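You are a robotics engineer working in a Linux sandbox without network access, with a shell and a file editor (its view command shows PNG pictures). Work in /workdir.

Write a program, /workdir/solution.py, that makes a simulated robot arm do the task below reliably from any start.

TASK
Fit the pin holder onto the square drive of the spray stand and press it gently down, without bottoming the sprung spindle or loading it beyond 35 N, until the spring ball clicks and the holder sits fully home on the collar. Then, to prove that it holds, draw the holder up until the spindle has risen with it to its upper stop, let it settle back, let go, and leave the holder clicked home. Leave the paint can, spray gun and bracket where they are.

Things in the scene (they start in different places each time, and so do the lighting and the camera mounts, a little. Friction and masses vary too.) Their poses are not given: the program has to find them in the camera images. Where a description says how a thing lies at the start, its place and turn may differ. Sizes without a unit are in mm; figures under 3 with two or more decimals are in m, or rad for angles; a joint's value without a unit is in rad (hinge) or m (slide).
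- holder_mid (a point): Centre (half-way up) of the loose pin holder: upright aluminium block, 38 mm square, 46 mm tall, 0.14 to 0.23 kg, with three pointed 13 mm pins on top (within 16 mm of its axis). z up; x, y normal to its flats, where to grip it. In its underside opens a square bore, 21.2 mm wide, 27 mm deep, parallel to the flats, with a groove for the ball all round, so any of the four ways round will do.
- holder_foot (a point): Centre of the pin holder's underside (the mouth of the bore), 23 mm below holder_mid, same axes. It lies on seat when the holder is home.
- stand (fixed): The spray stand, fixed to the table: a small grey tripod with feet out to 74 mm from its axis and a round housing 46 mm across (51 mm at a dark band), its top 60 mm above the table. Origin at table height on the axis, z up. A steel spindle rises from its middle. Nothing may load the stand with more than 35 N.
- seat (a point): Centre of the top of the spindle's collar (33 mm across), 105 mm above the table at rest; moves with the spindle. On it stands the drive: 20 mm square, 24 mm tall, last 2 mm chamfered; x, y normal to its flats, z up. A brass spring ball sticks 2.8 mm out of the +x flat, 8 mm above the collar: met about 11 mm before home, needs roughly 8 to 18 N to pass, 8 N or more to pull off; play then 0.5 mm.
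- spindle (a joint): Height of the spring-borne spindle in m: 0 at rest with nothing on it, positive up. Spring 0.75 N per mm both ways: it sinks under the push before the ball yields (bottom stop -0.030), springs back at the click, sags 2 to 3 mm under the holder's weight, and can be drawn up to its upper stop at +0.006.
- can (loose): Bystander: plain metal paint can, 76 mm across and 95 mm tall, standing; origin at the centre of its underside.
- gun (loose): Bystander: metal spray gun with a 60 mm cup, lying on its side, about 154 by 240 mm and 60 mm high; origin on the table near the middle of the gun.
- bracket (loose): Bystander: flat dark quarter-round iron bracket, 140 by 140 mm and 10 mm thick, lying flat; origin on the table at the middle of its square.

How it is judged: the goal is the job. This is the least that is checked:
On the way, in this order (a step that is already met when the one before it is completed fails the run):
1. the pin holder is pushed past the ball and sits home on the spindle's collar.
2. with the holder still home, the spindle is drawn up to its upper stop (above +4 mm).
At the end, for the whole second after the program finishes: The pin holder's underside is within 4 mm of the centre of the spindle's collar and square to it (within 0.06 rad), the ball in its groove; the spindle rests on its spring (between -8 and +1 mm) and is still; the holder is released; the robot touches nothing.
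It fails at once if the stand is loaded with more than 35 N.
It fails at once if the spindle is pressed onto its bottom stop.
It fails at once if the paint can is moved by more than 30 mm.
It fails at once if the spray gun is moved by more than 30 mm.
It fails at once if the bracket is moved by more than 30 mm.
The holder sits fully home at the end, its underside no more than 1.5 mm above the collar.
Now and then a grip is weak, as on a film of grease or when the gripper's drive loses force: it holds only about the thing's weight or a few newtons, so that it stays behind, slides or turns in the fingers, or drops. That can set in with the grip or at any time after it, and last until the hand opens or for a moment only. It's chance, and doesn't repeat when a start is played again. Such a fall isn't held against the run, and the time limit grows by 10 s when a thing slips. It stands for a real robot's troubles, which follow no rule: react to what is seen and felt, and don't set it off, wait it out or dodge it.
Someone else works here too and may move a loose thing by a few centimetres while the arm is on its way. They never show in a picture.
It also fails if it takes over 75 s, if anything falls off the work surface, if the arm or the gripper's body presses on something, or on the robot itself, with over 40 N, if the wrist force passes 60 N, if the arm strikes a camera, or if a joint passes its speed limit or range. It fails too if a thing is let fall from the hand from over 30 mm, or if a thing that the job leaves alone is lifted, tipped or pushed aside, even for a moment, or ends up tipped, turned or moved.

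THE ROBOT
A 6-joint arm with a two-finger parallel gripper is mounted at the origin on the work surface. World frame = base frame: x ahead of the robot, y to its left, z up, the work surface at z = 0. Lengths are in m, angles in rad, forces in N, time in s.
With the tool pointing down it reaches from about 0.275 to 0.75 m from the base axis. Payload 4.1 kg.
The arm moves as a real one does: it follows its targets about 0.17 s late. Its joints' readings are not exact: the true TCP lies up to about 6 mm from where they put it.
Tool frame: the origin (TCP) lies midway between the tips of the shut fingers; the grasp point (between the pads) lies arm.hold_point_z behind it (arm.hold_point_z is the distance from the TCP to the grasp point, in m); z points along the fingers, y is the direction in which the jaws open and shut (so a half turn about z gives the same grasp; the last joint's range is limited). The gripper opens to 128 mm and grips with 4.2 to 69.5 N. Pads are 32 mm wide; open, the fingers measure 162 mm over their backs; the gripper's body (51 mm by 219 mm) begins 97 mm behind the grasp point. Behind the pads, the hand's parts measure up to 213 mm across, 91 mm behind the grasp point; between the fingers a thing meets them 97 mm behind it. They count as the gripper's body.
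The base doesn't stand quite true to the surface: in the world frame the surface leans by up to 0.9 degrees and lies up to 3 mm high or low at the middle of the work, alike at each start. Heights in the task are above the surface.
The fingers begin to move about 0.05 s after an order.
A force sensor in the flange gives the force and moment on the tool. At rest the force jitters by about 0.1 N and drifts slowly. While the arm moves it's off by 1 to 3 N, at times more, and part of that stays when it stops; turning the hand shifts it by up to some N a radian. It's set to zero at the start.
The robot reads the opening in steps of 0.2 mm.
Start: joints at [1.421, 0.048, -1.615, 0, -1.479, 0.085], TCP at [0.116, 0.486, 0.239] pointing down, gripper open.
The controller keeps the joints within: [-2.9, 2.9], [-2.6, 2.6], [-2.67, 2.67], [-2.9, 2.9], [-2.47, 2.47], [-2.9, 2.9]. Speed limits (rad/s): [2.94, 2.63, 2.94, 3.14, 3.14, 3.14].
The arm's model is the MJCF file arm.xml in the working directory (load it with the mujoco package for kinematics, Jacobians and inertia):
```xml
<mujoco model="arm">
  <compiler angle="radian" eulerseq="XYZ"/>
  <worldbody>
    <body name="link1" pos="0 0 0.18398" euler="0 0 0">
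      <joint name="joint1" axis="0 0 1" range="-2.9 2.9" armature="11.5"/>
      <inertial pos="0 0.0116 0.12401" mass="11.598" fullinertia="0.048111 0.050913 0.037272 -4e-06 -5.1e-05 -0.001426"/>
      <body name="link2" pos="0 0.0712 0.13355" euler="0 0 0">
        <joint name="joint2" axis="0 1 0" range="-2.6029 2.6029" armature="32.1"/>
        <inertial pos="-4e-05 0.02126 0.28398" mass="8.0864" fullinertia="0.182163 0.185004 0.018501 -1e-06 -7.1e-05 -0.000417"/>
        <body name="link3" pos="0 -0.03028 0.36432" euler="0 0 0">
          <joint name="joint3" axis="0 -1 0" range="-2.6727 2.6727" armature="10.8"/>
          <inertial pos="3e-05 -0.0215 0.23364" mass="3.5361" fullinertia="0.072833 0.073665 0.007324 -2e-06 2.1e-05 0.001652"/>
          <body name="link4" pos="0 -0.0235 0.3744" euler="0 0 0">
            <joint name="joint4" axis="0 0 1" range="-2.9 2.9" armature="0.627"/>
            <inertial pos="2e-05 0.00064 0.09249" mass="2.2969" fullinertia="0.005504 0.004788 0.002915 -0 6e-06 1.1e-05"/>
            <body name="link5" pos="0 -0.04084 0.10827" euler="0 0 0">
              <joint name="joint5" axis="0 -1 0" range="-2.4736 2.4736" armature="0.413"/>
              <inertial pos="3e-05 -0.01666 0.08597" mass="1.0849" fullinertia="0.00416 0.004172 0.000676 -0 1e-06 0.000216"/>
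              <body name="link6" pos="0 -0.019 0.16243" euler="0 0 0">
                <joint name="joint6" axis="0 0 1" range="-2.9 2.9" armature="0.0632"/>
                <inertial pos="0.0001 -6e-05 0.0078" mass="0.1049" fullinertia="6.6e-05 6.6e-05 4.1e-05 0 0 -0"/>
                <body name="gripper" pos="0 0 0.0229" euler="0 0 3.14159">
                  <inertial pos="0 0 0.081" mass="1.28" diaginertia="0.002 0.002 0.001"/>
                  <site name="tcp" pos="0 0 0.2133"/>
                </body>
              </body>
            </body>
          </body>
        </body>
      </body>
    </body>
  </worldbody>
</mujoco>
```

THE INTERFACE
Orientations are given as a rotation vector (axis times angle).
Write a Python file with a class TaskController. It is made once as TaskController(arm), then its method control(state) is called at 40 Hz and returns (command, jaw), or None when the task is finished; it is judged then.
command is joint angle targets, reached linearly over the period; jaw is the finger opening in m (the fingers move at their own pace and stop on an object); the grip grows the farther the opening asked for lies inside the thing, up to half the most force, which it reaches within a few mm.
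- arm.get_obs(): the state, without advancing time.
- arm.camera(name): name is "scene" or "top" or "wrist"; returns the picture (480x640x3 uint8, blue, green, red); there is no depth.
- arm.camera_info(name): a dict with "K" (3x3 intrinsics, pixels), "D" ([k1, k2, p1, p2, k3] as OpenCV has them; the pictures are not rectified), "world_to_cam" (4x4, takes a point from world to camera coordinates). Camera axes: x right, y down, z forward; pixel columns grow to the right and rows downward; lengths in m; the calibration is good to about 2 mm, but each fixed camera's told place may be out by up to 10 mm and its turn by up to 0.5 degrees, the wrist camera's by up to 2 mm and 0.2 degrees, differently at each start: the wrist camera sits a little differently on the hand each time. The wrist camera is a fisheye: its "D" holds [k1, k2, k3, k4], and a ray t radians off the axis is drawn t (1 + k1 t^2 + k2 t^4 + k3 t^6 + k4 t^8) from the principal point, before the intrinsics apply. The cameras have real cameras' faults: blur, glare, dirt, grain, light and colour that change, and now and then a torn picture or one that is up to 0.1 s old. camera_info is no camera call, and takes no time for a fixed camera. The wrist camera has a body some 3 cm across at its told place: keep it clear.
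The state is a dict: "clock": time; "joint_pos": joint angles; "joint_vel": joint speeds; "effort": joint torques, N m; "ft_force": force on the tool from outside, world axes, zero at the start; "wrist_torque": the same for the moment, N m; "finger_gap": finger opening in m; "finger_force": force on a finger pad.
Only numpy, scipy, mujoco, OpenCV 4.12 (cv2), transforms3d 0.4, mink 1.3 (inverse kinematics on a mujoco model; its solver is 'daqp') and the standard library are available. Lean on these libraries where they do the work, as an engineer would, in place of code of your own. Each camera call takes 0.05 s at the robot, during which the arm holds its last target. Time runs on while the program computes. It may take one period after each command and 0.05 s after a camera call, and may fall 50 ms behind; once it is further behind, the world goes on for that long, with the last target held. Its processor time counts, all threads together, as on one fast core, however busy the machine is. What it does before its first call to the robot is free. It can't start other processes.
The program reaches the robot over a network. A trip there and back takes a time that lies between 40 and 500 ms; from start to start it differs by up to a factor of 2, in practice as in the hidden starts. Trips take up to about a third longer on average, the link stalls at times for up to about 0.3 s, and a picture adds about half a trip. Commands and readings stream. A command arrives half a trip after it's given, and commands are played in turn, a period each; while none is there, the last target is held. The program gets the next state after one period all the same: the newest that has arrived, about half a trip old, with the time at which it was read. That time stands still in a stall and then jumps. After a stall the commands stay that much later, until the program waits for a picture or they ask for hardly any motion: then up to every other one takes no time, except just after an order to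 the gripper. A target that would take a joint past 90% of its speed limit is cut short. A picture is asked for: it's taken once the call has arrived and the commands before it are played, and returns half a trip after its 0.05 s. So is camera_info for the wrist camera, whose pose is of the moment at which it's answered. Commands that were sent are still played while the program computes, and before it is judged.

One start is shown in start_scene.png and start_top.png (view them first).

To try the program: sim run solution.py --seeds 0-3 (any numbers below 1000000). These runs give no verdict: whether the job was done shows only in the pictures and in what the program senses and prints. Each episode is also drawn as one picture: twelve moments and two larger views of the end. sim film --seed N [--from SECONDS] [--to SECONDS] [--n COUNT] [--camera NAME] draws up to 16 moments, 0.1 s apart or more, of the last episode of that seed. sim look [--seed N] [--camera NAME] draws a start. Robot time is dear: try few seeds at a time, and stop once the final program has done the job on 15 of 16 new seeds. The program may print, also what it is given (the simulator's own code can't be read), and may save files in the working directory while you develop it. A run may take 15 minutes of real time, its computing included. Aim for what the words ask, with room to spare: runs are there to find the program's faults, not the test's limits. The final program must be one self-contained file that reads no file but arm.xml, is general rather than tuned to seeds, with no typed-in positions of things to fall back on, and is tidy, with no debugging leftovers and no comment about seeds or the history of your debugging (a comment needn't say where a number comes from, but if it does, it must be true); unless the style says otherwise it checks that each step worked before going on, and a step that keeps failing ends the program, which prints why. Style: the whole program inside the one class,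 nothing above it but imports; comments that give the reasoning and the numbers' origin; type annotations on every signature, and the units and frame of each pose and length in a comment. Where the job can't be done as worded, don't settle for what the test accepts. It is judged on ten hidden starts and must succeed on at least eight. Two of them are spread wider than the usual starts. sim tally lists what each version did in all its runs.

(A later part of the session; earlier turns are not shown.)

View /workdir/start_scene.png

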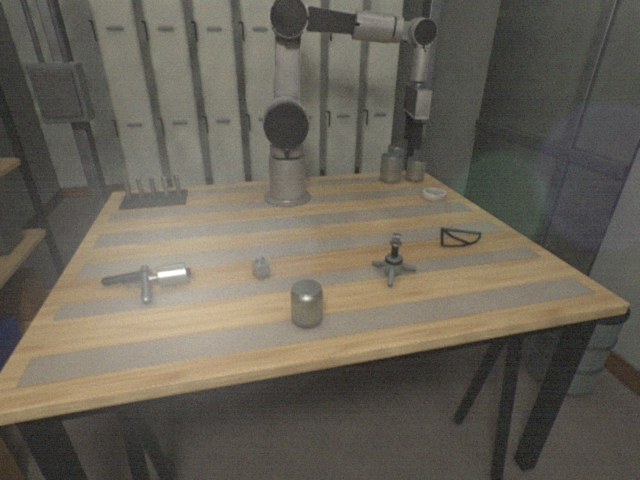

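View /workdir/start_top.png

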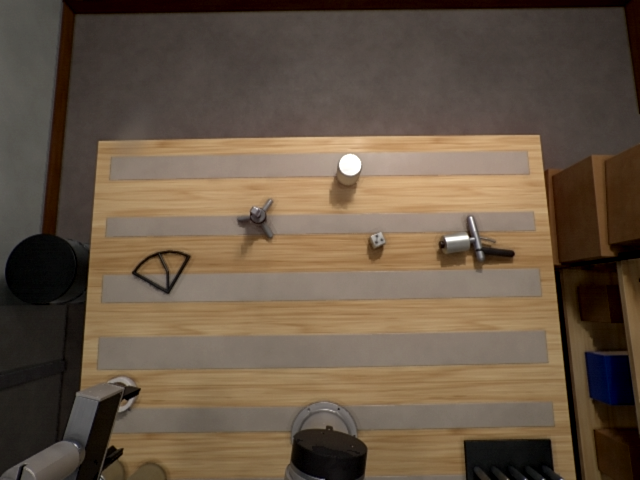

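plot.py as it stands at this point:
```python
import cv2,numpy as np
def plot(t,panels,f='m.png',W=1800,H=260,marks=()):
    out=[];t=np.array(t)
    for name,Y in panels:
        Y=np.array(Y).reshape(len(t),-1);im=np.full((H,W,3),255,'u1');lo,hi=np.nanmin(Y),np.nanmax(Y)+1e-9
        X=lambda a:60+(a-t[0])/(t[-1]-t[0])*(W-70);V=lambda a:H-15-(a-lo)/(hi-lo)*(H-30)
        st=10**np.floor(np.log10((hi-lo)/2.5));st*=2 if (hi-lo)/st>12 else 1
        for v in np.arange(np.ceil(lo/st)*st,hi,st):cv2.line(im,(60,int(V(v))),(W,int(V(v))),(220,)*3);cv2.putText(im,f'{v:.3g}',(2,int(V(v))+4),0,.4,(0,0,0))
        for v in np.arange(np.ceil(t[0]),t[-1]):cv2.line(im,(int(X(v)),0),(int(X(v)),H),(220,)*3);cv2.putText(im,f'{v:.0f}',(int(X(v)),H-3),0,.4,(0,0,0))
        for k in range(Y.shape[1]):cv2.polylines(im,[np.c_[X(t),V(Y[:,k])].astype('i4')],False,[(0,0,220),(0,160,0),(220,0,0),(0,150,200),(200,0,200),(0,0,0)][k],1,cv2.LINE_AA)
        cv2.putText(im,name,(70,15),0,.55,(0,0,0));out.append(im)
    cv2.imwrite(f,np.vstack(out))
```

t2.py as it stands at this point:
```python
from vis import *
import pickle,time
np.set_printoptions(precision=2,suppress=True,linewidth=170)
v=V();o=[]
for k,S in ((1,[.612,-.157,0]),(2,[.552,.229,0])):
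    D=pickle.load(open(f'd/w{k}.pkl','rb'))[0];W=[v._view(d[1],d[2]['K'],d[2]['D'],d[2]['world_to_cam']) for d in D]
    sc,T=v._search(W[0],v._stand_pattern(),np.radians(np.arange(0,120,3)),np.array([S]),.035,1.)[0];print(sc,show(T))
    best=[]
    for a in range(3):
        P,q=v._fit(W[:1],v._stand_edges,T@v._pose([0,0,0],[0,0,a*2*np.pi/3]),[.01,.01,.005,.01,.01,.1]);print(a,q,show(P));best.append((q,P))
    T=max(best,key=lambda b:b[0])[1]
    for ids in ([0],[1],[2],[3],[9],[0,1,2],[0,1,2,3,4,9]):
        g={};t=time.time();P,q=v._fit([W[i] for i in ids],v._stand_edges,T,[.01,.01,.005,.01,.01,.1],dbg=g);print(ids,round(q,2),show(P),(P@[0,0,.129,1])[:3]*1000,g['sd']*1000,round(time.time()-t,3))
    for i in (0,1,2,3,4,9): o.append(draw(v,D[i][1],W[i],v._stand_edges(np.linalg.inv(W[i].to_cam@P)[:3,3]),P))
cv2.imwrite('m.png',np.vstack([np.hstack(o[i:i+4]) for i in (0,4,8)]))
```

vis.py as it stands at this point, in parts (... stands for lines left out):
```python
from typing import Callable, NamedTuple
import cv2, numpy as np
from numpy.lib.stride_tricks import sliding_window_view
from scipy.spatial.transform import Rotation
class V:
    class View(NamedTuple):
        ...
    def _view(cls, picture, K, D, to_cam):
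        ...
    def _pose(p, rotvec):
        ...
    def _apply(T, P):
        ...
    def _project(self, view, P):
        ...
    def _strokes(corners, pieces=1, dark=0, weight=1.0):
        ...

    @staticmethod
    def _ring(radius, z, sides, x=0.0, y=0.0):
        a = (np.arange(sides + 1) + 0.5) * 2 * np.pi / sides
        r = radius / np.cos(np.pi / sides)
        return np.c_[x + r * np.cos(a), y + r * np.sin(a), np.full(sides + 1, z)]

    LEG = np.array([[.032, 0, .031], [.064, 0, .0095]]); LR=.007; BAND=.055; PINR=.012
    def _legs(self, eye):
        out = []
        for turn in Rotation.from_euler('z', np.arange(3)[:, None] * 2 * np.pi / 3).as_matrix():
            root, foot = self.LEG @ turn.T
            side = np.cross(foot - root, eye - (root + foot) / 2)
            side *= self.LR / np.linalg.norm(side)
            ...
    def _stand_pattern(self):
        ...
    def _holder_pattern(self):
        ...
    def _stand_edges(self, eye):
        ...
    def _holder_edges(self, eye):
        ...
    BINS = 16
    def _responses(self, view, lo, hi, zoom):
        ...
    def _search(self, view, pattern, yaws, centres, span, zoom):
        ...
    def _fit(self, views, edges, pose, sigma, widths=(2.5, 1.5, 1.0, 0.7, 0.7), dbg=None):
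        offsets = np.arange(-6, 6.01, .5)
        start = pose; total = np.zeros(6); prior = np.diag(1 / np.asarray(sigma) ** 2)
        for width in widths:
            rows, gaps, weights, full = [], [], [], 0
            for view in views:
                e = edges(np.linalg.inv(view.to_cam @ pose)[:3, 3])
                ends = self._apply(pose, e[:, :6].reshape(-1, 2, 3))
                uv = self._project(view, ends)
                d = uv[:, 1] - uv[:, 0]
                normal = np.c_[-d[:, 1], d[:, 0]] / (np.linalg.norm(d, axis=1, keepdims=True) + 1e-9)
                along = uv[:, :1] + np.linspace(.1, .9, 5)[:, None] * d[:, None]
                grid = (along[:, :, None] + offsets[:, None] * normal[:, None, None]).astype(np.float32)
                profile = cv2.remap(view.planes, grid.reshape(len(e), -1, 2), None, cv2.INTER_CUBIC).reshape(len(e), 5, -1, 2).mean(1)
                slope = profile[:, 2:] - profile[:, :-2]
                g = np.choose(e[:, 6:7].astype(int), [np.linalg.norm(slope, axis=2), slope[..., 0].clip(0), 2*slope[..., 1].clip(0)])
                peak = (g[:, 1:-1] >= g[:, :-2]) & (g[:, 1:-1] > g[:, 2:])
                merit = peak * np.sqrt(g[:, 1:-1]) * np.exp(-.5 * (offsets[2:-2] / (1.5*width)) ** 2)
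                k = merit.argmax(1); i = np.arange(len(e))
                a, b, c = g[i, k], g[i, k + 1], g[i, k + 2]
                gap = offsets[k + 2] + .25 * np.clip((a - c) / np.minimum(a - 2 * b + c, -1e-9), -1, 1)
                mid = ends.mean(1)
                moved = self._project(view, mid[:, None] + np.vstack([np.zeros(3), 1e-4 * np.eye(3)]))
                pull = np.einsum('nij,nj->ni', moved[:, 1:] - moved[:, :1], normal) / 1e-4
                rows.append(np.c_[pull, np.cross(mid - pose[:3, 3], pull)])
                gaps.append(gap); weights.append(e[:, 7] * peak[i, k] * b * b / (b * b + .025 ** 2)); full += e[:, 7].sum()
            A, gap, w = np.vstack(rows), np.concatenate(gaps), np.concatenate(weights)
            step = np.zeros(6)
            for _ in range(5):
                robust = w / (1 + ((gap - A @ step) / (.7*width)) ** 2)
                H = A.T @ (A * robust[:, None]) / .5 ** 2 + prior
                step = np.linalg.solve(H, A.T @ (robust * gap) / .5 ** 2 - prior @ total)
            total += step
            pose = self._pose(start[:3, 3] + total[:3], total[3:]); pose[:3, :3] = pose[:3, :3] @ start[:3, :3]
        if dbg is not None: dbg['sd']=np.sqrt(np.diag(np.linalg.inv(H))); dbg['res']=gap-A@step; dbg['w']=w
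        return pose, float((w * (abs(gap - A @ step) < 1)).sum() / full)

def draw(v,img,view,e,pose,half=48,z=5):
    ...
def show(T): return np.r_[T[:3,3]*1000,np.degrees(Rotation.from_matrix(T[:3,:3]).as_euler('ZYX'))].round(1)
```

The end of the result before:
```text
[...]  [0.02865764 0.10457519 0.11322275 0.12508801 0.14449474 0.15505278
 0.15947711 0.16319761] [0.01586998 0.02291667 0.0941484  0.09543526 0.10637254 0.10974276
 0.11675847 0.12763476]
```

```bash
cd /workdir; sed -i 's/\.032, 0, \.031\], \[\.064, 0, \.0095\]\]); LR=.007; BAND=.055/.032, 0, .028], [.064, 0, .012]]); LR=.0075; BAND=.056/' vis.py; cat > t5.py <<'E'
from vis import *
import pickle,time,mujoco
np.set_printoptions(precision=2,suppress=True,linewidth=170)
v=V();o=[];m=mujoco.MjModel.from_xml_path('arm.xml');d=mujoco.MjData(m)
def fk(q):
    d.qpos[:]=q;mujoco.mj_kinematics(m,d);T=np.eye(4);T[:3,:3]=d.site_xmat[0].reshape(3,3)@np.diag([1,-1,-1]);T[:3,3]=d.site_xpos[0];return T
for k,S in ((1,[.533,.183,0]),(2,[.546,-.087,0])):
    D=pickle.load(open(f'd/w{k}.pkl','rb'))[0];W=[v._view(x[1],x[2]['K'],x[2]['D'],x[2]['world_to_cam']) for x in D]
    t=time.time();sc,T=v._search(W[4],v._holder_pattern(),np.radians(np.arange(0,360,6)),np.array([S]),.06,1.)[0];print(sc,show(T),time.time()-t)
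    for ids in ([4],[5],[6],[7],[4,5],[4,5,6]):
        g={};P,q=v._fit([W[i] for i in ids],v._holder_edges,T,[.01,.01,.005,.01,.01,.1],dbg=g);print(ids,round(q,2),show(P),g['sd']*1000)
        if len(ids)==1:i=ids[0];o.append(draw(v,D[i][1],W[i],v._holder_edges(np.linalg.inv(W[i].to_cam@P)[:3,3]),P))
        if ids==[7]:H=np.linalg.inv(fk(D[7][3]['joint_pos']))@P
    print(show(H))
    for i in (7,8,9):
        w=W[i]._replace(to_cam=W[i].to_cam@fk(D[i][3]['joint_pos']))
        g={};P,q=v._fit([w],v._holder_edges,H,[.01,.01,.005,.005,.05,.01],dbg=g);print(i,round(q,2),show(P),g['sd']*1000)
        if i>7:o.append(draw(v,D[i][1],w,v._holder_edges(np.linalg.inv(w.to_cam@P)[:3,3]),P))
cv2.imwrite('m.png',np.vstack([np.hstack(o[i:i+4]) for i in (0,4,8)]))
E
python t5.py; python t2.py >/dev/null; python t5.py > /dev/null
```

View /workdir/m.png

```text
0.7299324870109558 [ 537.  175.    0. -132.    0.    0.] 0.017221450805664062
[4] 0.93 [ 534.5  173.7   -6.  -134.7    0.4    0.1] [ 0.46  0.4   2.18  8.54  8.53 13.44]
[5] 0.97 [ 534.5  171.3   -1.7 -133.4   -0.2    0.1] [ 0.42  0.5   1.35  7.74  7.89 10.44]
[6] 0.98 [ 534.6  171.1   -1.8 -133.6    0.4    0.2] [0.34 0.4  0.67 6.96 7.2  8.08]
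[7] 0.63 [ 536.2  172.2   -1.3 -136.8    0.2    0.1] [ 0.41  0.5   0.88  7.92  7.89 11.27]
[4, 5] 0.8 [ 535.5  173.4   -1.3 -133.9    0.8    0.1] [ 0.34  0.35  0.8   7.61  7.53 10.08]
[4, 5, 6] 0.82 [ 534.9  171.9    0.1 -133.5   -0.2    0.1] [0.27 0.3  0.46 6.1  6.22 6.75]
[  -4.7  -10.2  -19.3 -178.1    0.2    0.1]
7 0.6 [  -4.9  -10.9  -20.  -178.4    0.5    0.1] [0.44 0.32 0.86 4.93 7.05 7.78]
8 0.57 [  -5.4  -10.1  -20.4 -178.3    0.1    0.1] [0.45 0.32 0.9  4.91 7.05 7.62]
9 0.68 [  -5.8  -10.   -22.  -178.4    1.2    0.1] [0.42 0.3  0.86 4.81 6.53 7.41]
0.7165441513061523 [ 551.3  -93.6    0.  -174.     0.     0. ] 0.0159451961517334
[4] 0.84 [ 548.4  -94.6  -11.5 -172.6   -0.2    0.1] [ 0.33  0.47  2.4   9.34  7.31 13.89]
[5] 0.97 [ 546.9  -94.1   -9.4 -172.3    1.     0.1] [ 0.45  0.43  1.36  9.06  6.87 10.57]
[6] 0.76 [ 547.   -94.2   -7.5 -172.6    1.5   -0.2] [0.38 0.41 0.84 9.2  5.69 9.2 ]
[7] 0.66 [ 549.1  -94.4   -7.9 -179.1    1.1   -0.1] [ 0.39  0.47  0.88  9.53  5.64 10.88]
[4, 5] 0.9 [ 547.9  -94.1   -7.  -172.5    0.8    0.1] [0.28 0.39 0.86 8.6  5.79 8.95]
[4, 5, 6] 0.91 [ 547.7  -94.1   -6.6 -172.3    0.6   -0. ] [0.22 0.35 0.55 7.87 4.43 6.54]
[  2.9  -7.5 -25.9 179.2   1.1  -0.1]
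7 0.67 [  2.9  -7.6 -26.7 179.    1.8  -0.1] [0.37 0.3  0.85 4.9  6.06 7.1 ]
8 0.66 [  2.7  -7.6 -26.9 179.1   1.7  -0.1] [0.39 0.31 0.85 4.9  6.15 7.12]
9 0.6 [  3.   -7.6 -26.4 179.1   1.5  -0.1] [0.44 0.29 0.89 4.86 6.87 7.33]
```

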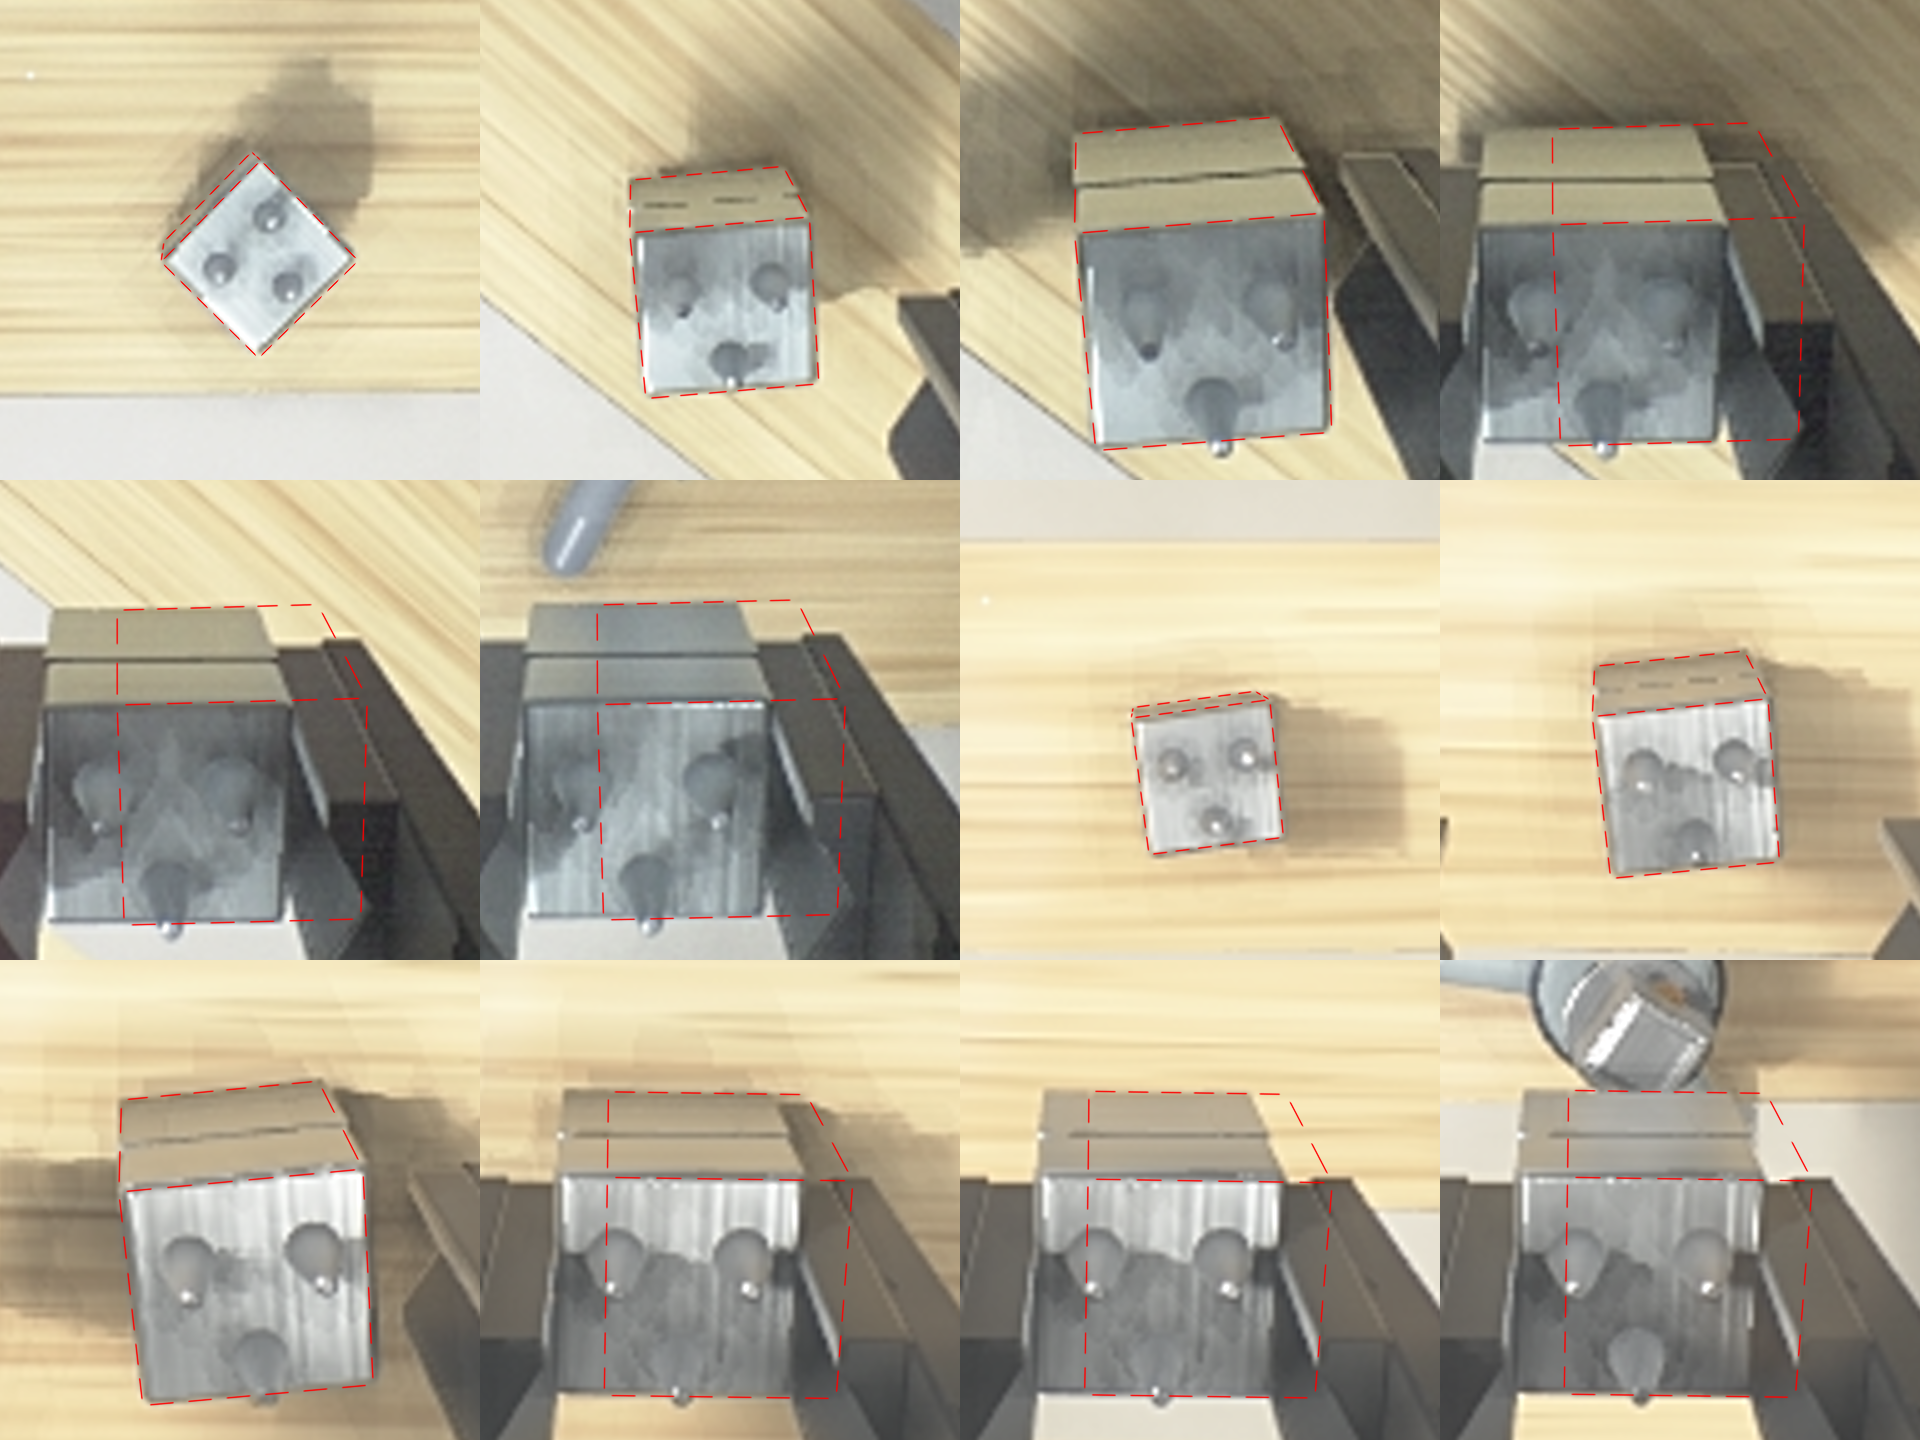

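```bash
cd /workdir; cat > solution.py <<'E'
from collections import deque
from typing import Any, Callable, Generator, NamedTuple, Optional, Sequence

import cv2
import mink
import mujoco
import numpy as np
from numpy.lib.stride_tricks import sliding_window_view
from scipy.spatial.transform import Rotation


class TaskController:
    """Fits the pin holder on the spray stand's drive, proves that it holds, and lets go."""

    PERIOD = 0.025
    SPRING = 750.0
    SEAT = 0.105
    DRIVE = 0.024
    BALL = 0.011
    GRIP_HEIGHT = 0.016
    OPEN, SHUT = 0.062, 0.020
    TRAVEL = 0.180
    BINS = 16
    ANY, DARK, BLUE = 0, 1, 2

    class Failed(RuntimeError):
        """A step did not work."""

    class View(NamedTuple):
        planes: np.ndarray
        K: np.ndarray
        D: np.ndarray
        to_cam: np.ndarray

    def __init__(self, arm: Any) -> None:
        cv2.setNumThreads(1)
        self.arm = arm
        model = mujoco.MjModel.from_xml_path("arm.xml")
        self.planned, self.sensed = mink.Configuration(model), mink.Configuration(model)
        self.task = mink.FrameTask("tcp", "site", position_cost=1.0, orientation_cost=0.3)
        self.flip = np.diag([1.0, -1.0, -1.0, 1.0])
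        self.wrenches = deque(maxlen=4)
        self.zero = np.zeros(6)
        self._read(arm.get_obs())
        self.planned.update(self.state["joint_pos"])
        self.target = self.hand
        self.jaw = self.OPEN
        self.lens = arm.camera_info("wrist")
        self.hand_to_cam = self.lens["world_to_cam"] @ self.hand
        self.eye = np.linalg.inv(self.hand_to_cam)[:3, 3]
        self.steps = self._job()

    def control(self, state: dict) -> Optional[tuple[np.ndarray, float]]:
        self._read(state)
        try:
            next(self.steps)
        except StopIteration:
            return None
        except self.Failed as why:
            print(f"Stopped: {why}")
            return None
        return self.planned.q, self.jaw

    def _note(self, *a):
        pass

    # ------------------------------------------------------------------ the job
    def _job(self) -> Generator:
        stands, holders = self._scan()
        yield from self._survey_stand(stands)
        holder = yield from self._find_holder(holders)
        yield from self._pick(holder)
        yield from self._carry()
        yield from self._press()
        yield from self._draw()
        yield from self._release()

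    def _scan(self):
        view = self._view(self.arm.camera("top"), self.arm.camera_info("top"))
        tiles = np.array([[x, y, 0.0] for x in np.arange(0.28, 0.77, 0.08) for y in np.arange(-0.52, 0.53, 0.08)
                          if 0.25 < np.hypot(x, y) < 0.82])
        out = []
        for pattern, turns, zoom in ((self._stand_pattern(), self._turns(120, 6), 1), (self._holder_pattern(), self._turns(360, 10), 2)):
            places = []
            for score, pose in self._search(view, pattern, turns, tiles, 0.042, zoom):
                if all(np.linalg.norm(pose[:3, 3] - p) > 0.06 for p in places) and len(places) < 3:
                    places.append(pose[:3, 3])
                    self._note("scan", score, pose)
            out.append(places)
        return out

    def _survey_stand(self, places) -> Generator:
        for place in places:
            yield from self._move(self._over(place, np.arctan2(place[1], place[0]), self.eye[0], 0.20))
            view = yield from self._look()
            score, stand = self._search(view, self._stand_pattern(), self._turns(120, 3), place[None], 0.04, 1)[0]
            self._note("stand", score, stand)
            if score > 0.55:
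                break
        else:
            raise self.Failed("the stand was not found")
        loose = (0.01, 0.01, 0.005, 0.01, 0.01, 0.1)
        stand, q = self._fit([view], self._stand_edges, stand, loose)
        turns = self._turns(360, 120) @ stand[:3, :3]
        self._note("ways", [self._search(view, self._drive_edges(), t[None], stand[None, :3, 3], 0.002, 2)[0][0] for t in turns], self._search(view, self._drive_edges(), self._turns(90, 1), stand[None, :3, 3], 0.002, 2)[0][1])
        stand[:3, :3] = self._search(view, self._drive_edges(), turns, stand[None, :3, 3], 0.002, 2)[0][1][:3, :3]
        self._note("stand", q, stand)
        yaw = self._nearest_quarter(self._yaw(stand), np.arctan2(stand[1, 3], stand[0, 3]))
        views = []
        for back in (self.eye[0], 0.02):
            yield from self._move(self._over(stand[:3, 3], yaw, back, stand[2, 3] + 0.155))
            views.append((yield from self._look()))
            stand, q = self._fit(views, self._stand_edges, stand, loose)
            self._note("stand", q, stand)
        self.stand = stand
        self.seat = stand @ self._pose((0, 0, self.SEAT), (0, 0, yaw - self._yaw(stand)))
        self.seat = stand @ self._pose((0, 0, self.SEAT), (0, 0, np.round((yaw - self._yaw(stand)) / (np.pi / 2)) * np.pi / 2))
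        self._note("seat", self.seat)

    def _find_holder(self, places) -> Generator:
        for place in places:
            yield from self._rise()
            yield from self._move(self._over(place, np.arctan2(place[1], place[0]), 0.05, self.TRAVEL))
            view = yield from self._look()
            score, holder = self._search(view, self._holder_pattern(), self._turns(360, 6), place[None], 0.07, 1)[0]
            holder, q = self._fit([view], self._holder_edges, holder, (0.01, 0.01, 0.004, 0.01, 0.01, 0.1))
            self._note("holder", score, q, holder)
            if score > 0.5:
                self.overview = view
                return holder
        raise self.Failed("the holder was not found")

    def _grip_yaw(self, holder, view):
        bearing = np.arctan2(holder[1, 3], holder[0, 3])
        first = self._nearest_quarter(self._yaw(holder), bearing)
        costs = {}
        for yaw in (first, first - np.copysign(np.pi / 2, first - bearing)):
            frame = self._pose(holder[:3, 3], (0, 0, yaw))
            spots = self._apply(frame, np.array([[x, s * y, 0.03] for x in np.arange(-0.024, 0.025, 0.003) for y in np.arange(0.03, 0.062, 0.003) for s in (-1, 1)]))
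            a, b = (cv2.remap(view.planes, self._project(view, spots + (0, d, 0))[None].astype(np.float32), None, cv2.INTER_LINEAR) for d in (-0.002, 0.002))
            clutter = np.sqrt(np.mean(np.sum((a - b) ** 2, axis=2)))
            x, y, _ = abs(self._apply(np.linalg.inv(frame), self.seat[:3, 3]))
            costs[yaw] = clutter + 0.02 * abs(yaw - bearing) + (x < 0.06 and y < 0.145)
        self._note("grip costs", costs)
        return min(costs, key=costs.get)

    def _pick(self, holder) -> Generator:
        yaw = self._grip_yaw(holder, self.overview)
        yield from self._move(self._over(holder[:3, 3], yaw, 0, self.TRAVEL))
        yield from self._move(self._over(holder[:3, 3], yaw, 0, holder[2, 3] + 0.08))
        view = yield from self._look()
        score, holder = self._search(view, self._holder_pattern(), self._turns(360, 6), holder[None, :3, 3], 0.03, 1)[0]
        holder, q = self._fit([view], self._holder_edges, holder, (0.01, 0.01, 0.004, 0.01, 0.01, 0.1))
        self._note("holder", score, q, holder)
        yaw = self._nearest_quarter(self._yaw(holder), yaw)
        yield from self._move(self._over(holder[:3, 3], yaw, 0, holder[2, 3] + self.GRIP_HEIGHT), 0.08)
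        view = yield from self._look()
        holder, q = self._fit([view], self._holder_edges, holder, (0.01, 0.01, 0.004, 0.01, 0.01, 0.1))
        self._note("holder", q, holder)
        x, _, z = self._apply(np.linalg.inv(self.hand), holder[:3, 3])
        self.held = self._pose((x, 0, z))
        self._note("held0", np.linalg.inv(self.hand) @ holder)
        yield from self._shut()
        yield from self._move(self._raised(0.02), 0.08)
        yield from self._check_held()

    def _shut(self):
        self.jaw = self.SHUT
        for _ in range(50):
            yield
            if self.state["finger_force"] > 20:
                break
        yield from self._wait(0.1)
        self._note("shut", self.state["finger_gap"], self.state["finger_force"])

    def _check_held(self):
        view = yield from self._look()
        self.held, q = self._fit([view._replace(to_cam=self.hand_to_cam)], self._holder_edges, self.held, (0.005, 0.002, 0.003, 0.003, 0.02, 0.003))
        self._note("held", q, self.held)

    def _carry(self) -> Generator:
        yield from self._rise()
        hover = self.seat @ self._pose((0, 0, self.DRIVE + 0.012))
        above = hover @ np.linalg.inv(self.held)
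        above[2, 3] = self.TRAVEL
        yield from self._move(above)
        yield from self._move(hover @ np.linalg.inv(self.held), 0.1)
        yield from self._check_held()
        yield from self._move(self.seat @ self._pose((0, 0, self.DRIVE + 0.006)) @ np.linalg.inv(self.held), 0.05)
        yield from self._settle()
        yield from self._tare()

    def _tare(self):
        samples = []
        for _ in range(10):
            yield
            samples.append(self.wrenches[-1])
        self.zero = np.mean(samples, axis=0)

    def _feel(self):
        push = np.mean(self.wrenches, axis=0)[2] - self.zero[2]
        to_seat = np.linalg.inv(self.seat)
        return push, (to_seat @ self.hand @ self.held)[2, 3], (to_seat @ self.target @ self.held)[2, 3]

    def _slide(self, speed):
        mx, my = (np.mean(self.wrenches, axis=0) - self.zero)[3:5]
        side = np.array([-my, mx, 0.0]) / 0.22
        give = 0.0002 * np.clip(side - np.clip(side, -0.7, 0.7), -8, 8)
        pose = self.target.copy()
        pose[:3, 3] += (speed * self.seat[:3, 2] + give) * self.PERIOD
        self._aim(pose)
        yield

    def _press(self) -> Generator:
        ball = None
        self._note("press")
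        for _ in range(600):
            push, height, asked = self._feel()
            rest = height + push / self.SPRING
            coming = push + self.SPRING * (height - asked)
            if ball is None and push > 4:
                ball = rest
                self._note("ball", ball)
                if ball > 0.018:
                    raise self.Failed("miss")
            if ball is not None and rest < ball - 0.007 and push > 3:
                break
            yield from self._slide(-np.clip(0.002 * (20.5 - coming), 0, 0.010))
        else:
            raise self.Failed("no click")
        self._note("click", rest)
        yield from self._wait(0.5)
        yield from self._check_held()

    def _draw(self) -> Generator:
        push, height, _ = self._feel()
        home = height + push / self.SPRING
        self._note("home", home, push)
        for _ in range(600):
            push, height, asked = self._feel()
            if push < -6.0 or asked > home + 0.0095:
                break
            yield from self._slide(0.012 if asked < home + 0.003 else 0.002)
        self._note("top", push, height - home)
        yield from self._wait(0.6)
        while self._feel()[2] > home - 0.0025:
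            yield from self._slide(-0.01)
        yield from self._wait(0.6)

    def _release(self) -> Generator:
        self.jaw = self.OPEN
        yield from self._wait(0.5)
        holder = self.hand @ self.held
        yield from self._move(self._raised(0.06), 0.1)
        view = yield from self._look()
        holder, q = self._fit([view], self._holder_edges, holder, (0.005, 0.005, 0.005, 0.01, 0.01, 0.02))
        self._note("end", q, np.linalg.inv(self.seat) @ holder)

    # ------------------------------------------------------------------ motion
    def _read(self, state):
        self.state = state
        self.sensed.update(state["joint_pos"])
        self.hand = self.sensed.get_transform_frame_to_world("tcp", "site").as_matrix() @ self.flip
        self.wrenches.append(np.r_[state["ft_force"], state["wrist_torque"]])

    def _aim(self, pose):
        self.target = pose
        self.task.set_target(mink.SE3.from_matrix(pose @ self.flip))
        for _ in range(2):
            self.planned.integrate_inplace(mink.solve_ik(self.planned, [self.task], 1.0, "daqp", damping=1e-6), 1.0)

    def _move(self, goal, speed=0.45):
        ends = []
        for pose in (self.target, goal):
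            x, y, z = pose[:3, 3]
            bearing = np.arctan2(y, x)
            turn = Rotation.from_euler("z", -bearing) * Rotation.from_matrix(pose[:3, :3])
            ends.append(np.r_[np.hypot(x, y), bearing, z, turn.as_rotvec()])
        way = ends[1] - ends[0]
        length = np.linalg.norm(way[:3] * (1, ends[1][0], 1))
        seconds = max(length / speed, 1.7 * np.sqrt(length), np.linalg.norm(way[3:]) / 1.1, 0.2)
        for u in np.linspace(0, 1, int(seconds / self.PERIOD) + 1)[1:]:
            radius, bearing, z, *turn = ends[0] + way * u ** 3 * (10 - 15 * u + 6 * u * u)
            self._aim(self._pose((0, 0, 0), (0, 0, bearing)) @ self._pose((radius, 0, z), turn))
            yield

    def _rise(self):
        if self.target[2, 3] < self.TRAVEL - 0.002:
            yield from self._move(self._raised(self.TRAVEL - self.target[2, 3]))

    def _raised(self, by):
        return self._pose((0, 0, by)) @ self.target

    def _over(self, point, yaw, back, z):
        return self._pose((point[0], point[1], z), (0, 0, yaw)) @ self._pose((-back, 0, 0))

    def _wait(self, seconds):
        for _ in range(round(seconds / self.PERIOD)):
            yield

    def _settle(self):
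        calm = 0
        for _ in range(60):
            yield
            near = np.linalg.norm(self.hand[:3, 3] - self.target[:3, 3]) < 0.0004
            calm = calm + 1 if near and abs(self.state["joint_vel"]).max() < 0.015 else 0
            if calm == 3:
                return

    def _look(self):
        yield from self._settle()
        picture = self.arm.camera("wrist")
        self._read(self.arm.get_obs())
        return self._view(picture, {**self.lens, "world_to_cam": self.hand_to_cam @ np.linalg.inv(self.hand)})

    # ------------------------------------------------------------------ geometry
    @staticmethod
    def _pose(place, turn=(0, 0, 0)):
        pose = np.eye(4)
        pose[:3, :3], pose[:3, 3] = Rotation.from_rotvec(turn).as_matrix(), place
        return pose

    @staticmethod
    def _apply(pose, points):
        return points @ pose[:3, :3].T + pose[:3, 3]

    @staticmethod
    def _yaw(pose):
        return float(np.arctan2(pose[1, 0], pose[0, 0]))

    @staticmethod
    def _nearest_quarter(yaw, wanted):
        return wanted + (yaw - wanted + np.pi / 4) % (np.pi / 2) - np.pi / 4

    @staticmethod
    def _turns(span, step):
        return Rotation.from_euler("z", np.arange(0, span, step)[:, None], degrees=True).as_matrix()

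    # ------------------------------------------------------------------ edge models
    @staticmethod
    def _strokes(corners, pieces=1, kind=0, weight=1.0):
        corners = np.asarray(corners, float)
        points = corners[:-1, None] + np.linspace(0, 1, pieces + 1)[:, None] * np.diff(corners, axis=0)[:, None]
        starts, ends = points[:, :-1].reshape(-1, 3), points[:, 1:].reshape(-1, 3)
        return np.c_[starts, ends, np.full(len(starts), kind), np.full(len(starts), weight)]

    @staticmethod
    def _ring(radius, z, sides):
        angles = (np.arange(sides + 1) + 0.5) * 2 * np.pi / sides
        corner = radius / np.cos(np.pi / sides)
        return np.c_[corner * np.cos(angles), corner * np.sin(angles), np.full(sides + 1, z)]

    def _leg_edges(self, eye):
        edges = []
        for turn in self._turns(360, 120):
            root, foot = turn @ (0.032, 0, 0.028), turn @ (0.064, 0, 0.012)
            side = np.cross(foot - root, eye - root)
            side *= 0.0075 / np.linalg.norm(side)
            edges += [self._strokes(line, 4, self.BLUE) for line in ((root + side, foot + side), (foot - side, root - side))]
        return np.vstack(edges)

    def _drive_edges(self):
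        return np.vstack([self._strokes(self._ring(0.010, 0.127, 4), 3, self.ANY, 1.5), self._strokes(self._ring(0.008, 0.129, 4), 3, self.ANY, 0.7)])

    def _stand_pattern(self):
        toes = [self._strokes((turn @ (0.073, -0.003, 0.008), turn @ (0.073, 0.003, 0.008)), 1, self.BLUE) for turn in self._turns(360, 120)]
        return np.vstack([self._leg_edges(np.array([0, 0, 1.0])), self._strokes(self._ring(0.0255, 0.056, 12), 1, self.DARK), *toes])

    def _stand_edges(self, eye):
        edges = np.vstack([self._leg_edges(eye), self._strokes(self._ring(0.0255, 0.056, 24), 1, self.DARK),
                           self._strokes(self._ring(0.0165, self.SEAT, 16), 1, self.ANY, 0.5), self._drive_edges()])
        mid = (edges[:, :3] + edges[:, 3:6]) / 2
        seen = np.ones(len(edges), bool)
        for z, radius, norm in ((0.056, 0.027, 2), (0.100, 0.018, 2), (0.105, 0.018, 2), (0.112, 0.0115, np.inf), (0.120, 0.0115, np.inf), (0.127, 0.0115, np.inf)):
            crossing = mid + (eye - mid) * (z - mid[:, 2:]) / (eye[2] - mid[:, 2:])
            seen &= (mid[:, 2] > z - 1e-4) | (np.linalg.norm(crossing[:, :2], norm, axis=1) > radius)
        return edges[seen]

    def _holder_pattern(self):
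        pins = [self._strokes(self._ring(0.0035, 0.049, 4) + turn @ (0.012, 0, 0), 1, self.DARK, 0.8) for turn in self._turns(360, 120)]
        return np.vstack([self._strokes(self._ring(0.019, 0.046, 4), 4), *pins])

    def _holder_edges(self, eye):
        top, base = self._ring(0.019, 0.046, 4), self._ring(0.019, 0.0, 4)
        facing = (base[:-1] + base[1:]) @ eye / 0.038 > 0.031
        edges = [self._strokes(top, 6)]
        for i in range(4):
            if facing[i]:
                edges.append(self._strokes(base[i:i + 2], 6))
            if facing[i] or facing[i - 1]:
                edges.append(self._strokes((base[i], top[i]), 2, self.ANY, 0.7))
        return np.vstack(edges)

    # ------------------------------------------------------------------ vision
    def _view(self, picture, info):
        blue, green, red = cv2.split(cv2.GaussianBlur(picture.astype(np.float32), (0, 0), 0.6) + 20)
        planes = cv2.merge([cv2.log(0.2 * blue + 0.5 * green + 0.3 * red), cv2.log(red / blue)])
        return self.View(planes, info["K"], info["D"], info["world_to_cam"])

    def _project(self, view, points):
        seen = self._apply(view.to_cam, points.reshape(-1, 3))
        if len(view.D) == 4:
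            pixels = cv2.fisheye.distortPoints((seen[:, :2] / seen[:, 2:])[None], view.K, view.D)
        else:
            pixels = cv2.projectPoints(seen, np.zeros(3), np.zeros(3), view.K, view.D)[0]
        return pixels.reshape(*points.shape[:-1], 2)

    def _edge_maps(self, view, low, high, zoom):
        window = cv2.warpAffine(view.planes, np.c_[np.eye(2) / zoom, low], tuple(((high - low) * zoom).astype(int)),
                                flags=cv2.INTER_CUBIC | cv2.WARP_INVERSE_MAP, borderMode=cv2.BORDER_REPLICATE)
        du, dv = (np.stack(cv2.split(cv2.Sobel(window, -1, i, 1 - i, scale=zoom / 8))) for i in (1, 0))
        power = du * du + dv * dv
        power = np.stack([power.sum(0), *power])
        floor = np.maximum(np.float32([0.02, 0.02, 0.01]) ** 2, 4 * np.median(power[:, ::4, ::4], axis=(1, 2)))
        gain = 255 / ((power + floor[:, None, None]) * (power + 1e-9))
        half = self.BINS // 2
        maps = np.empty((3, self.BINS, *window.shape[:2]), np.uint8)
        for i, angle in enumerate(np.arange(half, dtype=np.float32) * np.float32(np.pi / half)):
            slope = np.cos(angle) * du + np.sin(angle) * dv
            square = slope * slope
            maps[0, i] = maps[0, i + half] = square.sum(0) ** 2 * gain[0]
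            strength = square * square * gain[1:]
            maps[1:, i], maps[1:, i + half] = strength * (slope > 0), strength * (slope < 0)
        return maps

    def _search(self, view, pattern, turns, places, span, zoom):
        turned = np.einsum("kij,snj->ksni", turns, pattern[:, :6].reshape(-1, 2, 3))
        corners = np.stack(np.meshgrid(*np.c_[turned.min((0, 1, 2)), turned.max((0, 1, 2))] + np.outer((1.5, 1.5, 0), (-span, span))), -1).reshape(-1, 3)
        box = self._project(view, places[:, None] + corners).reshape(-1, 2)
        low, high = np.floor(box.min(0)) - 8, np.ceil(box.max(0)) + 8
        maps = self._edge_maps(view, low, high, zoom)
        kind, weight = pattern[:, 6].astype(int), (pattern[:, 7] / pattern[:, 7].sum() / 255).astype(np.float32)
        found = []
        for place in places:
            base, *stepped = self._project(view, place + turned.mean((0, 1, 2)) + [(0, 0, 0), (0.01, 0, 0), (0, 0.01, 0)]) * zoom
            scale = (np.array(stepped) - base).T / 0.01
            reach = int(span * np.sqrt(abs(np.linalg.det(scale)))) + 1
            ends = (self._project(view, turned + place) - low) * zoom
            run = ends[:, :, 1] - ends[:, :, 0]
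            bins = np.rint(np.arctan2(run[..., 0], -run[..., 1]) / (2 * np.pi) * self.BINS).astype(int) % self.BINS
            windows = sliding_window_view(maps, (2 * reach + 1,) * 2, axis=(2, 3))
            u, v = np.clip(np.rint(ends.mean(2)).astype(int) - reach, 0, np.array(windows.shape[3:1:-1]) - 1).transpose(2, 0, 1)
            scores = np.stack([np.tensordot(weight, windows[kind, bins[k], v[k], u[k]], 1) for k in range(len(turns))])
            k, row, column = np.unravel_index(scores.argmax(), scores.shape)
            pose = self._pose(place + np.r_[np.linalg.solve(scale, (column - reach, row - reach)), 0])
            pose[:3, :3] = turns[k]
            found.append((float(scores.max()), pose))
        return sorted(found, key=lambda match: -match[0])

    def _match_edges(self, view, edges, pose, width):
        offsets = np.arange(-6, 6.01, 0.5)
        ends = self._apply(pose, edges[:, :6].reshape(-1, 2, 3))
        pixels = self._project(view, ends)
        run = pixels[:, 1] - pixels[:, 0]
        normal = np.c_[-run[:, 1], run[:, 0]] / (np.linalg.norm(run, axis=1, keepdims=True) + 1e-9)
        along = pixels[:, :1] + np.linspace(0.1, 0.9, 5)[:, None] * run[:, None]
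        grid = (along[:, :, None] + offsets[:, None] * normal[:, None, None]).astype(np.float32)
        profile = cv2.remap(view.planes, grid.reshape(len(edges), -1, 2), None, cv2.INTER_CUBIC, borderMode=cv2.BORDER_REPLICATE).reshape(grid.shape).mean(1)
        slope = profile[:, 2:] - profile[:, :-2]
        slope = np.choose(edges[:, 6:7].astype(int), [np.linalg.norm(slope, axis=2), slope[..., 0].clip(0), 2 * slope[..., 1].clip(0)])
        peak = (slope[:, 1:-1] >= slope[:, :-2]) & (slope[:, 1:-1] > slope[:, 2:])
        best = np.argmax(peak * np.sqrt(slope[:, 1:-1]) * np.exp(-0.5 * (offsets[2:-2] / (1.5 * width)) ** 2), axis=1)
        rows = np.arange(len(edges))
        before, top, after = (slope[rows, best + i] for i in range(3))
        gap = offsets[best + 2] + 0.25 * np.clip((before - after) / np.minimum(before - 2 * top + after, -1e-9), -1, 1)
        clarity = peak[rows, best] * top ** 2 / (top ** 2 + 0.025 ** 2)
        mid = ends.mean(1)
        nudged = self._project(view, mid[:, None] + np.vstack([np.zeros(3), 1e-4 * np.eye(3)]))
        rate = np.einsum("nij,nj->ni", nudged[:, 1:] - nudged[:, :1], normal) / 1e-4
        return np.c_[rate, np.cross(mid - pose[:3, 3], rate), gap, clarity, edges[:, 7]]

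    def _fit(self, views, model, start, spread):
        pose, change, prior = start, np.zeros(6), np.diag((0.5 / np.asarray(spread)) ** 2)
        for width in (2.5, 1.5, 1.0, 0.7, 0.7):
            table = np.vstack([self._match_edges(view, model(np.linalg.inv(view.to_cam @ pose)[:3, 3]), pose, width) for view in views])
            rates, (gap, clarity, weight) = table[:, :6], table[:, 6:].T
            step = np.zeros(6)
            for _ in range(5):
                trust = weight * clarity / (1 + ((gap - rates @ step) / (0.7 * width)) ** 2)
                step = np.linalg.solve(rates.T * trust @ rates + prior, rates.T * trust @ gap - prior @ change)
            change += step
            pose = self._pose(start[:3, 3] + change[:3], change[3:])
            pose[:3, :3] = pose[:3, :3] @ start[:3, :3]
        return pose, float(np.average(clarity * (abs(gap - rates @ step) < 1), weights=weight))
E
cat > devtail.py <<'E'

import pickle, time, os
Base = TaskController
class TaskController(Base):
    def __init__(s, arm):
        s.L=[]; s.P=[]; s.F=[]; s.N=[]
        super().__init__(arm)
    def _note(s,*a):
        def f(x):
            if isinstance(x,np.ndarray) and x.shape==(4,4): return str(np.r_[x[:3,3]*1000,np.degrees(Rotation.from_matrix(x[:3,:3]).as_euler('ZYX'))].round(1).tolist())
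            if isinstance(x,(float,np.floating)): return f'{x:.4f}'
            if isinstance(x,dict): return str({round(float(k),2):round(float(v),3) for k,v in x.items()})
            if isinstance(x,list): return str(np.round(x,2))
            return str(x)
        s.N.append(f"{s.state['clock']:.1f} "+' '.join(map(f,a))); print(s.N[-1])
    def _view(s,p,info):
        v=super()._view(p,info); s.P.append((s.state['clock'],p,info,s.hand.copy())); s.ids=getattr(s,'ids',{}); s.ids[id(v.planes)]=len(s.P)-1; s.keep=getattr(s,'keep',[])+[v]; return v
    def _fit(s,views,model,start,spread):
        r=super()._fit(views,model,start,spread); v=views[-1]
        s.F.append((s.ids[id(v.planes)],s._project(v,s._apply(r[0],model(np.linalg.inv(v.to_cam@r[0])[:3,3])[:,:6].reshape(-1,2,3))),r[1],r[0].copy(),start.copy(),model.__name__)); return r
    def control(s,st):
        try: r=super().control(st)
        except Exception:
            import traceback; print(traceback.format_exc()); r=None
        s.L.append(dict(st,hand=s.hand.copy(),target=s.target.copy(),zero=s.zero.copy(),held=getattr(s,'held',None),seat=None if getattr(s,'seat',None) is None else s.seat.copy()))
        if r is None or (st['clock']>73 and not hasattr(s,'saved')):
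            s.saved=1; n=f'd/r_{abs(hash(s.P[0][2]["world_to_cam"].round(5).tobytes()))%100000}.pkl'; pickle.dump((s.L,s.P,s.F,s.N,s.hand_to_cam),open(n,'wb')); print('LOG',n)
        return r
E
cat > run.sh <<'E'
cat solution.py ${2:-/dev/null} devtail.py > dev.py; sim run dev.py --seeds $1 | tee out_$1.txt
python - <<P
import re,os
for b in open('out_$1.txt').read().split('\nseed '):
    m=re.search(r'LOG (\S+)',b); s=re.match(r'(?:seed )?(\d+):',b)
    if m and s: os.rename(m[1],f'd/s{s[1]}.pkl')
P
E
cat > ana.py <<'E'
import sys,pickle,cv2,numpy as np
from plot import plot
def fits(seeds,f='m.png',W=10,half=48,z=2):
    rows=[]
    for s in seeds:
        L,P,F,N,_=pickle.load(open(f'd/s{s}.pkl','rb'));last={}
        for x in F: last[x[0]]=x
        o=[]
        for i,x in sorted(last.items()):
            uv=x[1];c=np.rint(uv.reshape(-1,2).mean(0)).astype(int);M=np.array([[z,0,z*(half-c[0])],[0,z,z*(half-c[1])]],float)
            im=cv2.warpAffine(P[i][1],M,(2*half*z,)*2,flags=cv2.INTER_CUBIC)
            for a,b in (uv-c+half)*z:
                a,b=a+.3*(b-a),b+.3*(a-b);cv2.line(im,tuple((a*16).astype(int)),tuple((b*16).astype(int)),(0,0,255),1,cv2.LINE_AA,4)
            cv2.putText(im,f's{s} #{i} {P[i][0]:.1f} q{x[2]:.2f}',(2,12),0,.42,(255,0,0));o.append(im)
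        o+=[o[0]*0]*(-len(o)%W);rows+=[np.hstack(o[i:i+W]) for i in range(0,len(o),W)]
    cv2.imwrite(f,np.vstack(rows))
def force(s,f='m2.png'):
    L,P,F,N,_=pickle.load(open(f'd/s{s}.pkl','rb'));L=[l for l in L if l['zero'].any()];I=np.linalg.inv(L[0]['seat'])
    h=np.array([(I@l['hand']@l['held'])[:3,3] for l in L])*1e3;a=np.array([(I@l['target']@l['held'])[:3,3] for l in L])*1e3
    w=np.array([np.r_[l['ft_force'],l['wrist_torque']]-l['zero'] for l in L]);R=I[:3,:3]
    plot([l['clock'] for l in L],[('F',w[:,:3]@R.T),('side from M, Mz*50',np.c_[(np.c_[-w[:,4],w[:,3],0*w[:,0]]/.22@R.T)[:,:2],w[:,5]*50]),('h asked rest',np.clip(np.c_[h[:,2],a[:,2],h[:,2]+w[:,2]/.75],-30,32)),('xy',np.c_[h[:,:2],a[:,:2]].clip(-4,4))],f,H=300)
if __name__=='__main__':
    if sys.argv[1]=='fits':fits(sys.argv[2:])
    else:
        o=[]
        for s in sys.argv[2:]:force(s);o.append(cv2.imread('m2.png'))
        cv2.imwrite('m2.png',o[0] if len(o)==1 else np.vstack([cv2.resize(x,None,fx=1,fy=.75,interpolation=cv2.INTER_AREA) for x in o]))
E
bash run.sh 3-4; python ana.py fits 3 4; python ana.py f 3 4
```

```text
seed 3: ran (36.77 s, 0.38 s of it while the program computed)
  peaks (forces smoothed over 0.04 s; joint_speed as a share of its limit): {'wrist_N': 12.11, 'joint_speed': 0.62}; upsets: ['holder was moved 25 mm at 1.6 s']
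  printed:
    0.1 scan 0.6494 [526.5, -212.5, 0.0, 6.0, 0.0, 0.0]
    0.1 scan 0.4552 [538.5, 463.9, 0.0, 12.0, 0.0, 0.0]
    0.1 scan 0.4334 [615.8, 460.7, 0.0, 42.0, 0.0, 0.0]
    0.1 scan 0.6752 [466.3, 188.8, 0.0, 170.0, 0.0, 0.0]
    0.1 scan 0.5622 [545.1, 441.9, 0.0, 10.0, 0.0, 0.0]
    0.1 scan 0.5373 [486.9, -250.5, 0.0, 160.0, 0.0, 0.0]
    3.6 stand 0.8576 [521.7, -197.8, 0.0, 6.0, 0.0, 0.0]
    3.6 ways [0.46 0.22 0.28] [521.6, -200.0, -1.4, 0.0, 0.0, 0.0]
    3.6 stand 0.8181 [521.0, -198.6, -1.4, 6.6, -0.0, 0.4]
    5.7 stand 0.8159 [520.8, -197.6, -4.9, 6.6, -0.1, 1.5]
    7.5 stand 0.8182 [520.9, -197.3, -3.0, 6.7, -0.3, 1.7]
    7.5 seat [520.7, -200.4, 102.0, 6.7, -0.3, 1.7]
    9.9 holder 0.7160 0.9806 [445.7, 219.9, -12.0, 171.2, 0.2, -0.0]
    9.9 grip costs {-0.15: 0.069, 1.42: 0.046}
    12.4 holder 0.6682 0.9356 [448.2, 215.8, -5.5, 171.3, -0.2, -0.4]
    14.3 holder 0.8084 [448.3, 215.4, -5.1, 171.2, -0.1, -1.5]
    14.3 held0 [-0.4, -0.2, -15.6, 89.9, -0.1, -1.5]
    14.7 shut 0.0378 34.6968
    16.3 held 0.8397 [0.3, -0.4, -14.5, -0.0, -2.0, -0.0]
    19.6 held 0.8726 [0.9, 0.7, -13.7, -0.0, -2.4, -0.0]
    20.7 press
    23.8 ball 0.0074
    25.1 click 0.0000
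    27.3 held 0.8525 [0.8, 0.7, -13.6, 0.0, -2.3, -0.0]
    27.3 home -0.0031 8.1327
    30.9 top -6.0464 0.0071
    35.4 end 0.8716 [-2.1, 1.2, -8.8, 0.1, -0.4, -0.1]
    LOG d/r_14031.pkl
seed 4: ran (33.33 s, 0.56 s of it while the program computed)
  peaks (forces smoothed over 0.04 s; joint_speed as a share of its limit): {'wrist_N': 10.12, 'joint_speed': 0.59}
  printed:
    0.0 scan 0.8072 [520.2, 171.7, 0.0, 84.0, 0.0, 0.0]
    0.0 scan 0.4842 [654.0, -454.4, 0.0, 96.0, 0.0, 0.0]
    0.0 scan 0.4381 [587.2, -500.3, 0.0, 30.0, 0.0, 0.0]
    0.0 scan 0.8231 [537.1, -70.5, 0.0, -70.0, 0.0, 0.0]
    0.0 scan 0.5563 [529.5, 178.6, 0.0, 80.0, 0.0, 0.0]
    0.0 scan 0.5484 [617.2, -496.4, 0.0, -80.0, 0.0, 0.0]
    3.0 stand 0.8868 [522.4, 174.0, 0.0, 87.0, 0.0, 0.0]
    3.0 ways [0.19 0.17 0.39] [521.8, 173.8, -1.9, 58.0, 0.0, 0.0]
    3.0 stand 0.8092 [520.5, 174.5, -1.9, -33.5, -0.3, 1.1]
    4.5 stand 0.9026 [520.3, 174.7, -2.8, -33.3, 0.7, 0.0]
    5.9 stand 0.8724 [519.9, 174.9, -1.5, -33.4, 1.4, 0.0]
    5.9 seat [522.0, 173.4, 103.4, 56.6, -0.0, 1.4]
    8.1 holder 0.7400 0.9291 [541.4, -66.2, -7.7, -69.6, -0.0, 0.1]
    8.1 grip costs {0.36: 0.021, -1.22: 0.061}
    10.2 holder 0.7799 0.9242 [539.2, -68.5, -12.1, -69.3, 0.1, 1.1]
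    12.2 holder 0.8896 [539.5, -68.9, -11.1, -69.3, 0.0, 2.0]
    12.2 held0 [0.1, -0.5, -15.0, -90.0, 0.1, 2.0]
    12.6 shut 0.0378 34.6305
    14.1 held 0.7903 [0.6, -0.0, -16.1, 0.0, -2.6, -0.0]
    16.9 held 0.9121 [1.6, 0.3, -13.3, 0.0, -2.7, -0.0]
    18.2 press
    20.2 ball 0.0178
    21.2 click 0.0106
    23.4 held 0.8759 [2.0, 0.8, -11.6, 0.0, -2.3, -0.0]
    23.4 home 0.0078 4.9126
    27.3 top -0.3750 0.0090
    32.0 end 0.8729 [-2.6, 4.1, -2.4, -0.5, 0.8, -0.1]
    LOG d/r_1443.pkl
seed 3 drawn, picture: /workdir/pics/film_6_3.png
seed 4 drawn, picture: /workdir/pics/film_6_4.png
2 run
```

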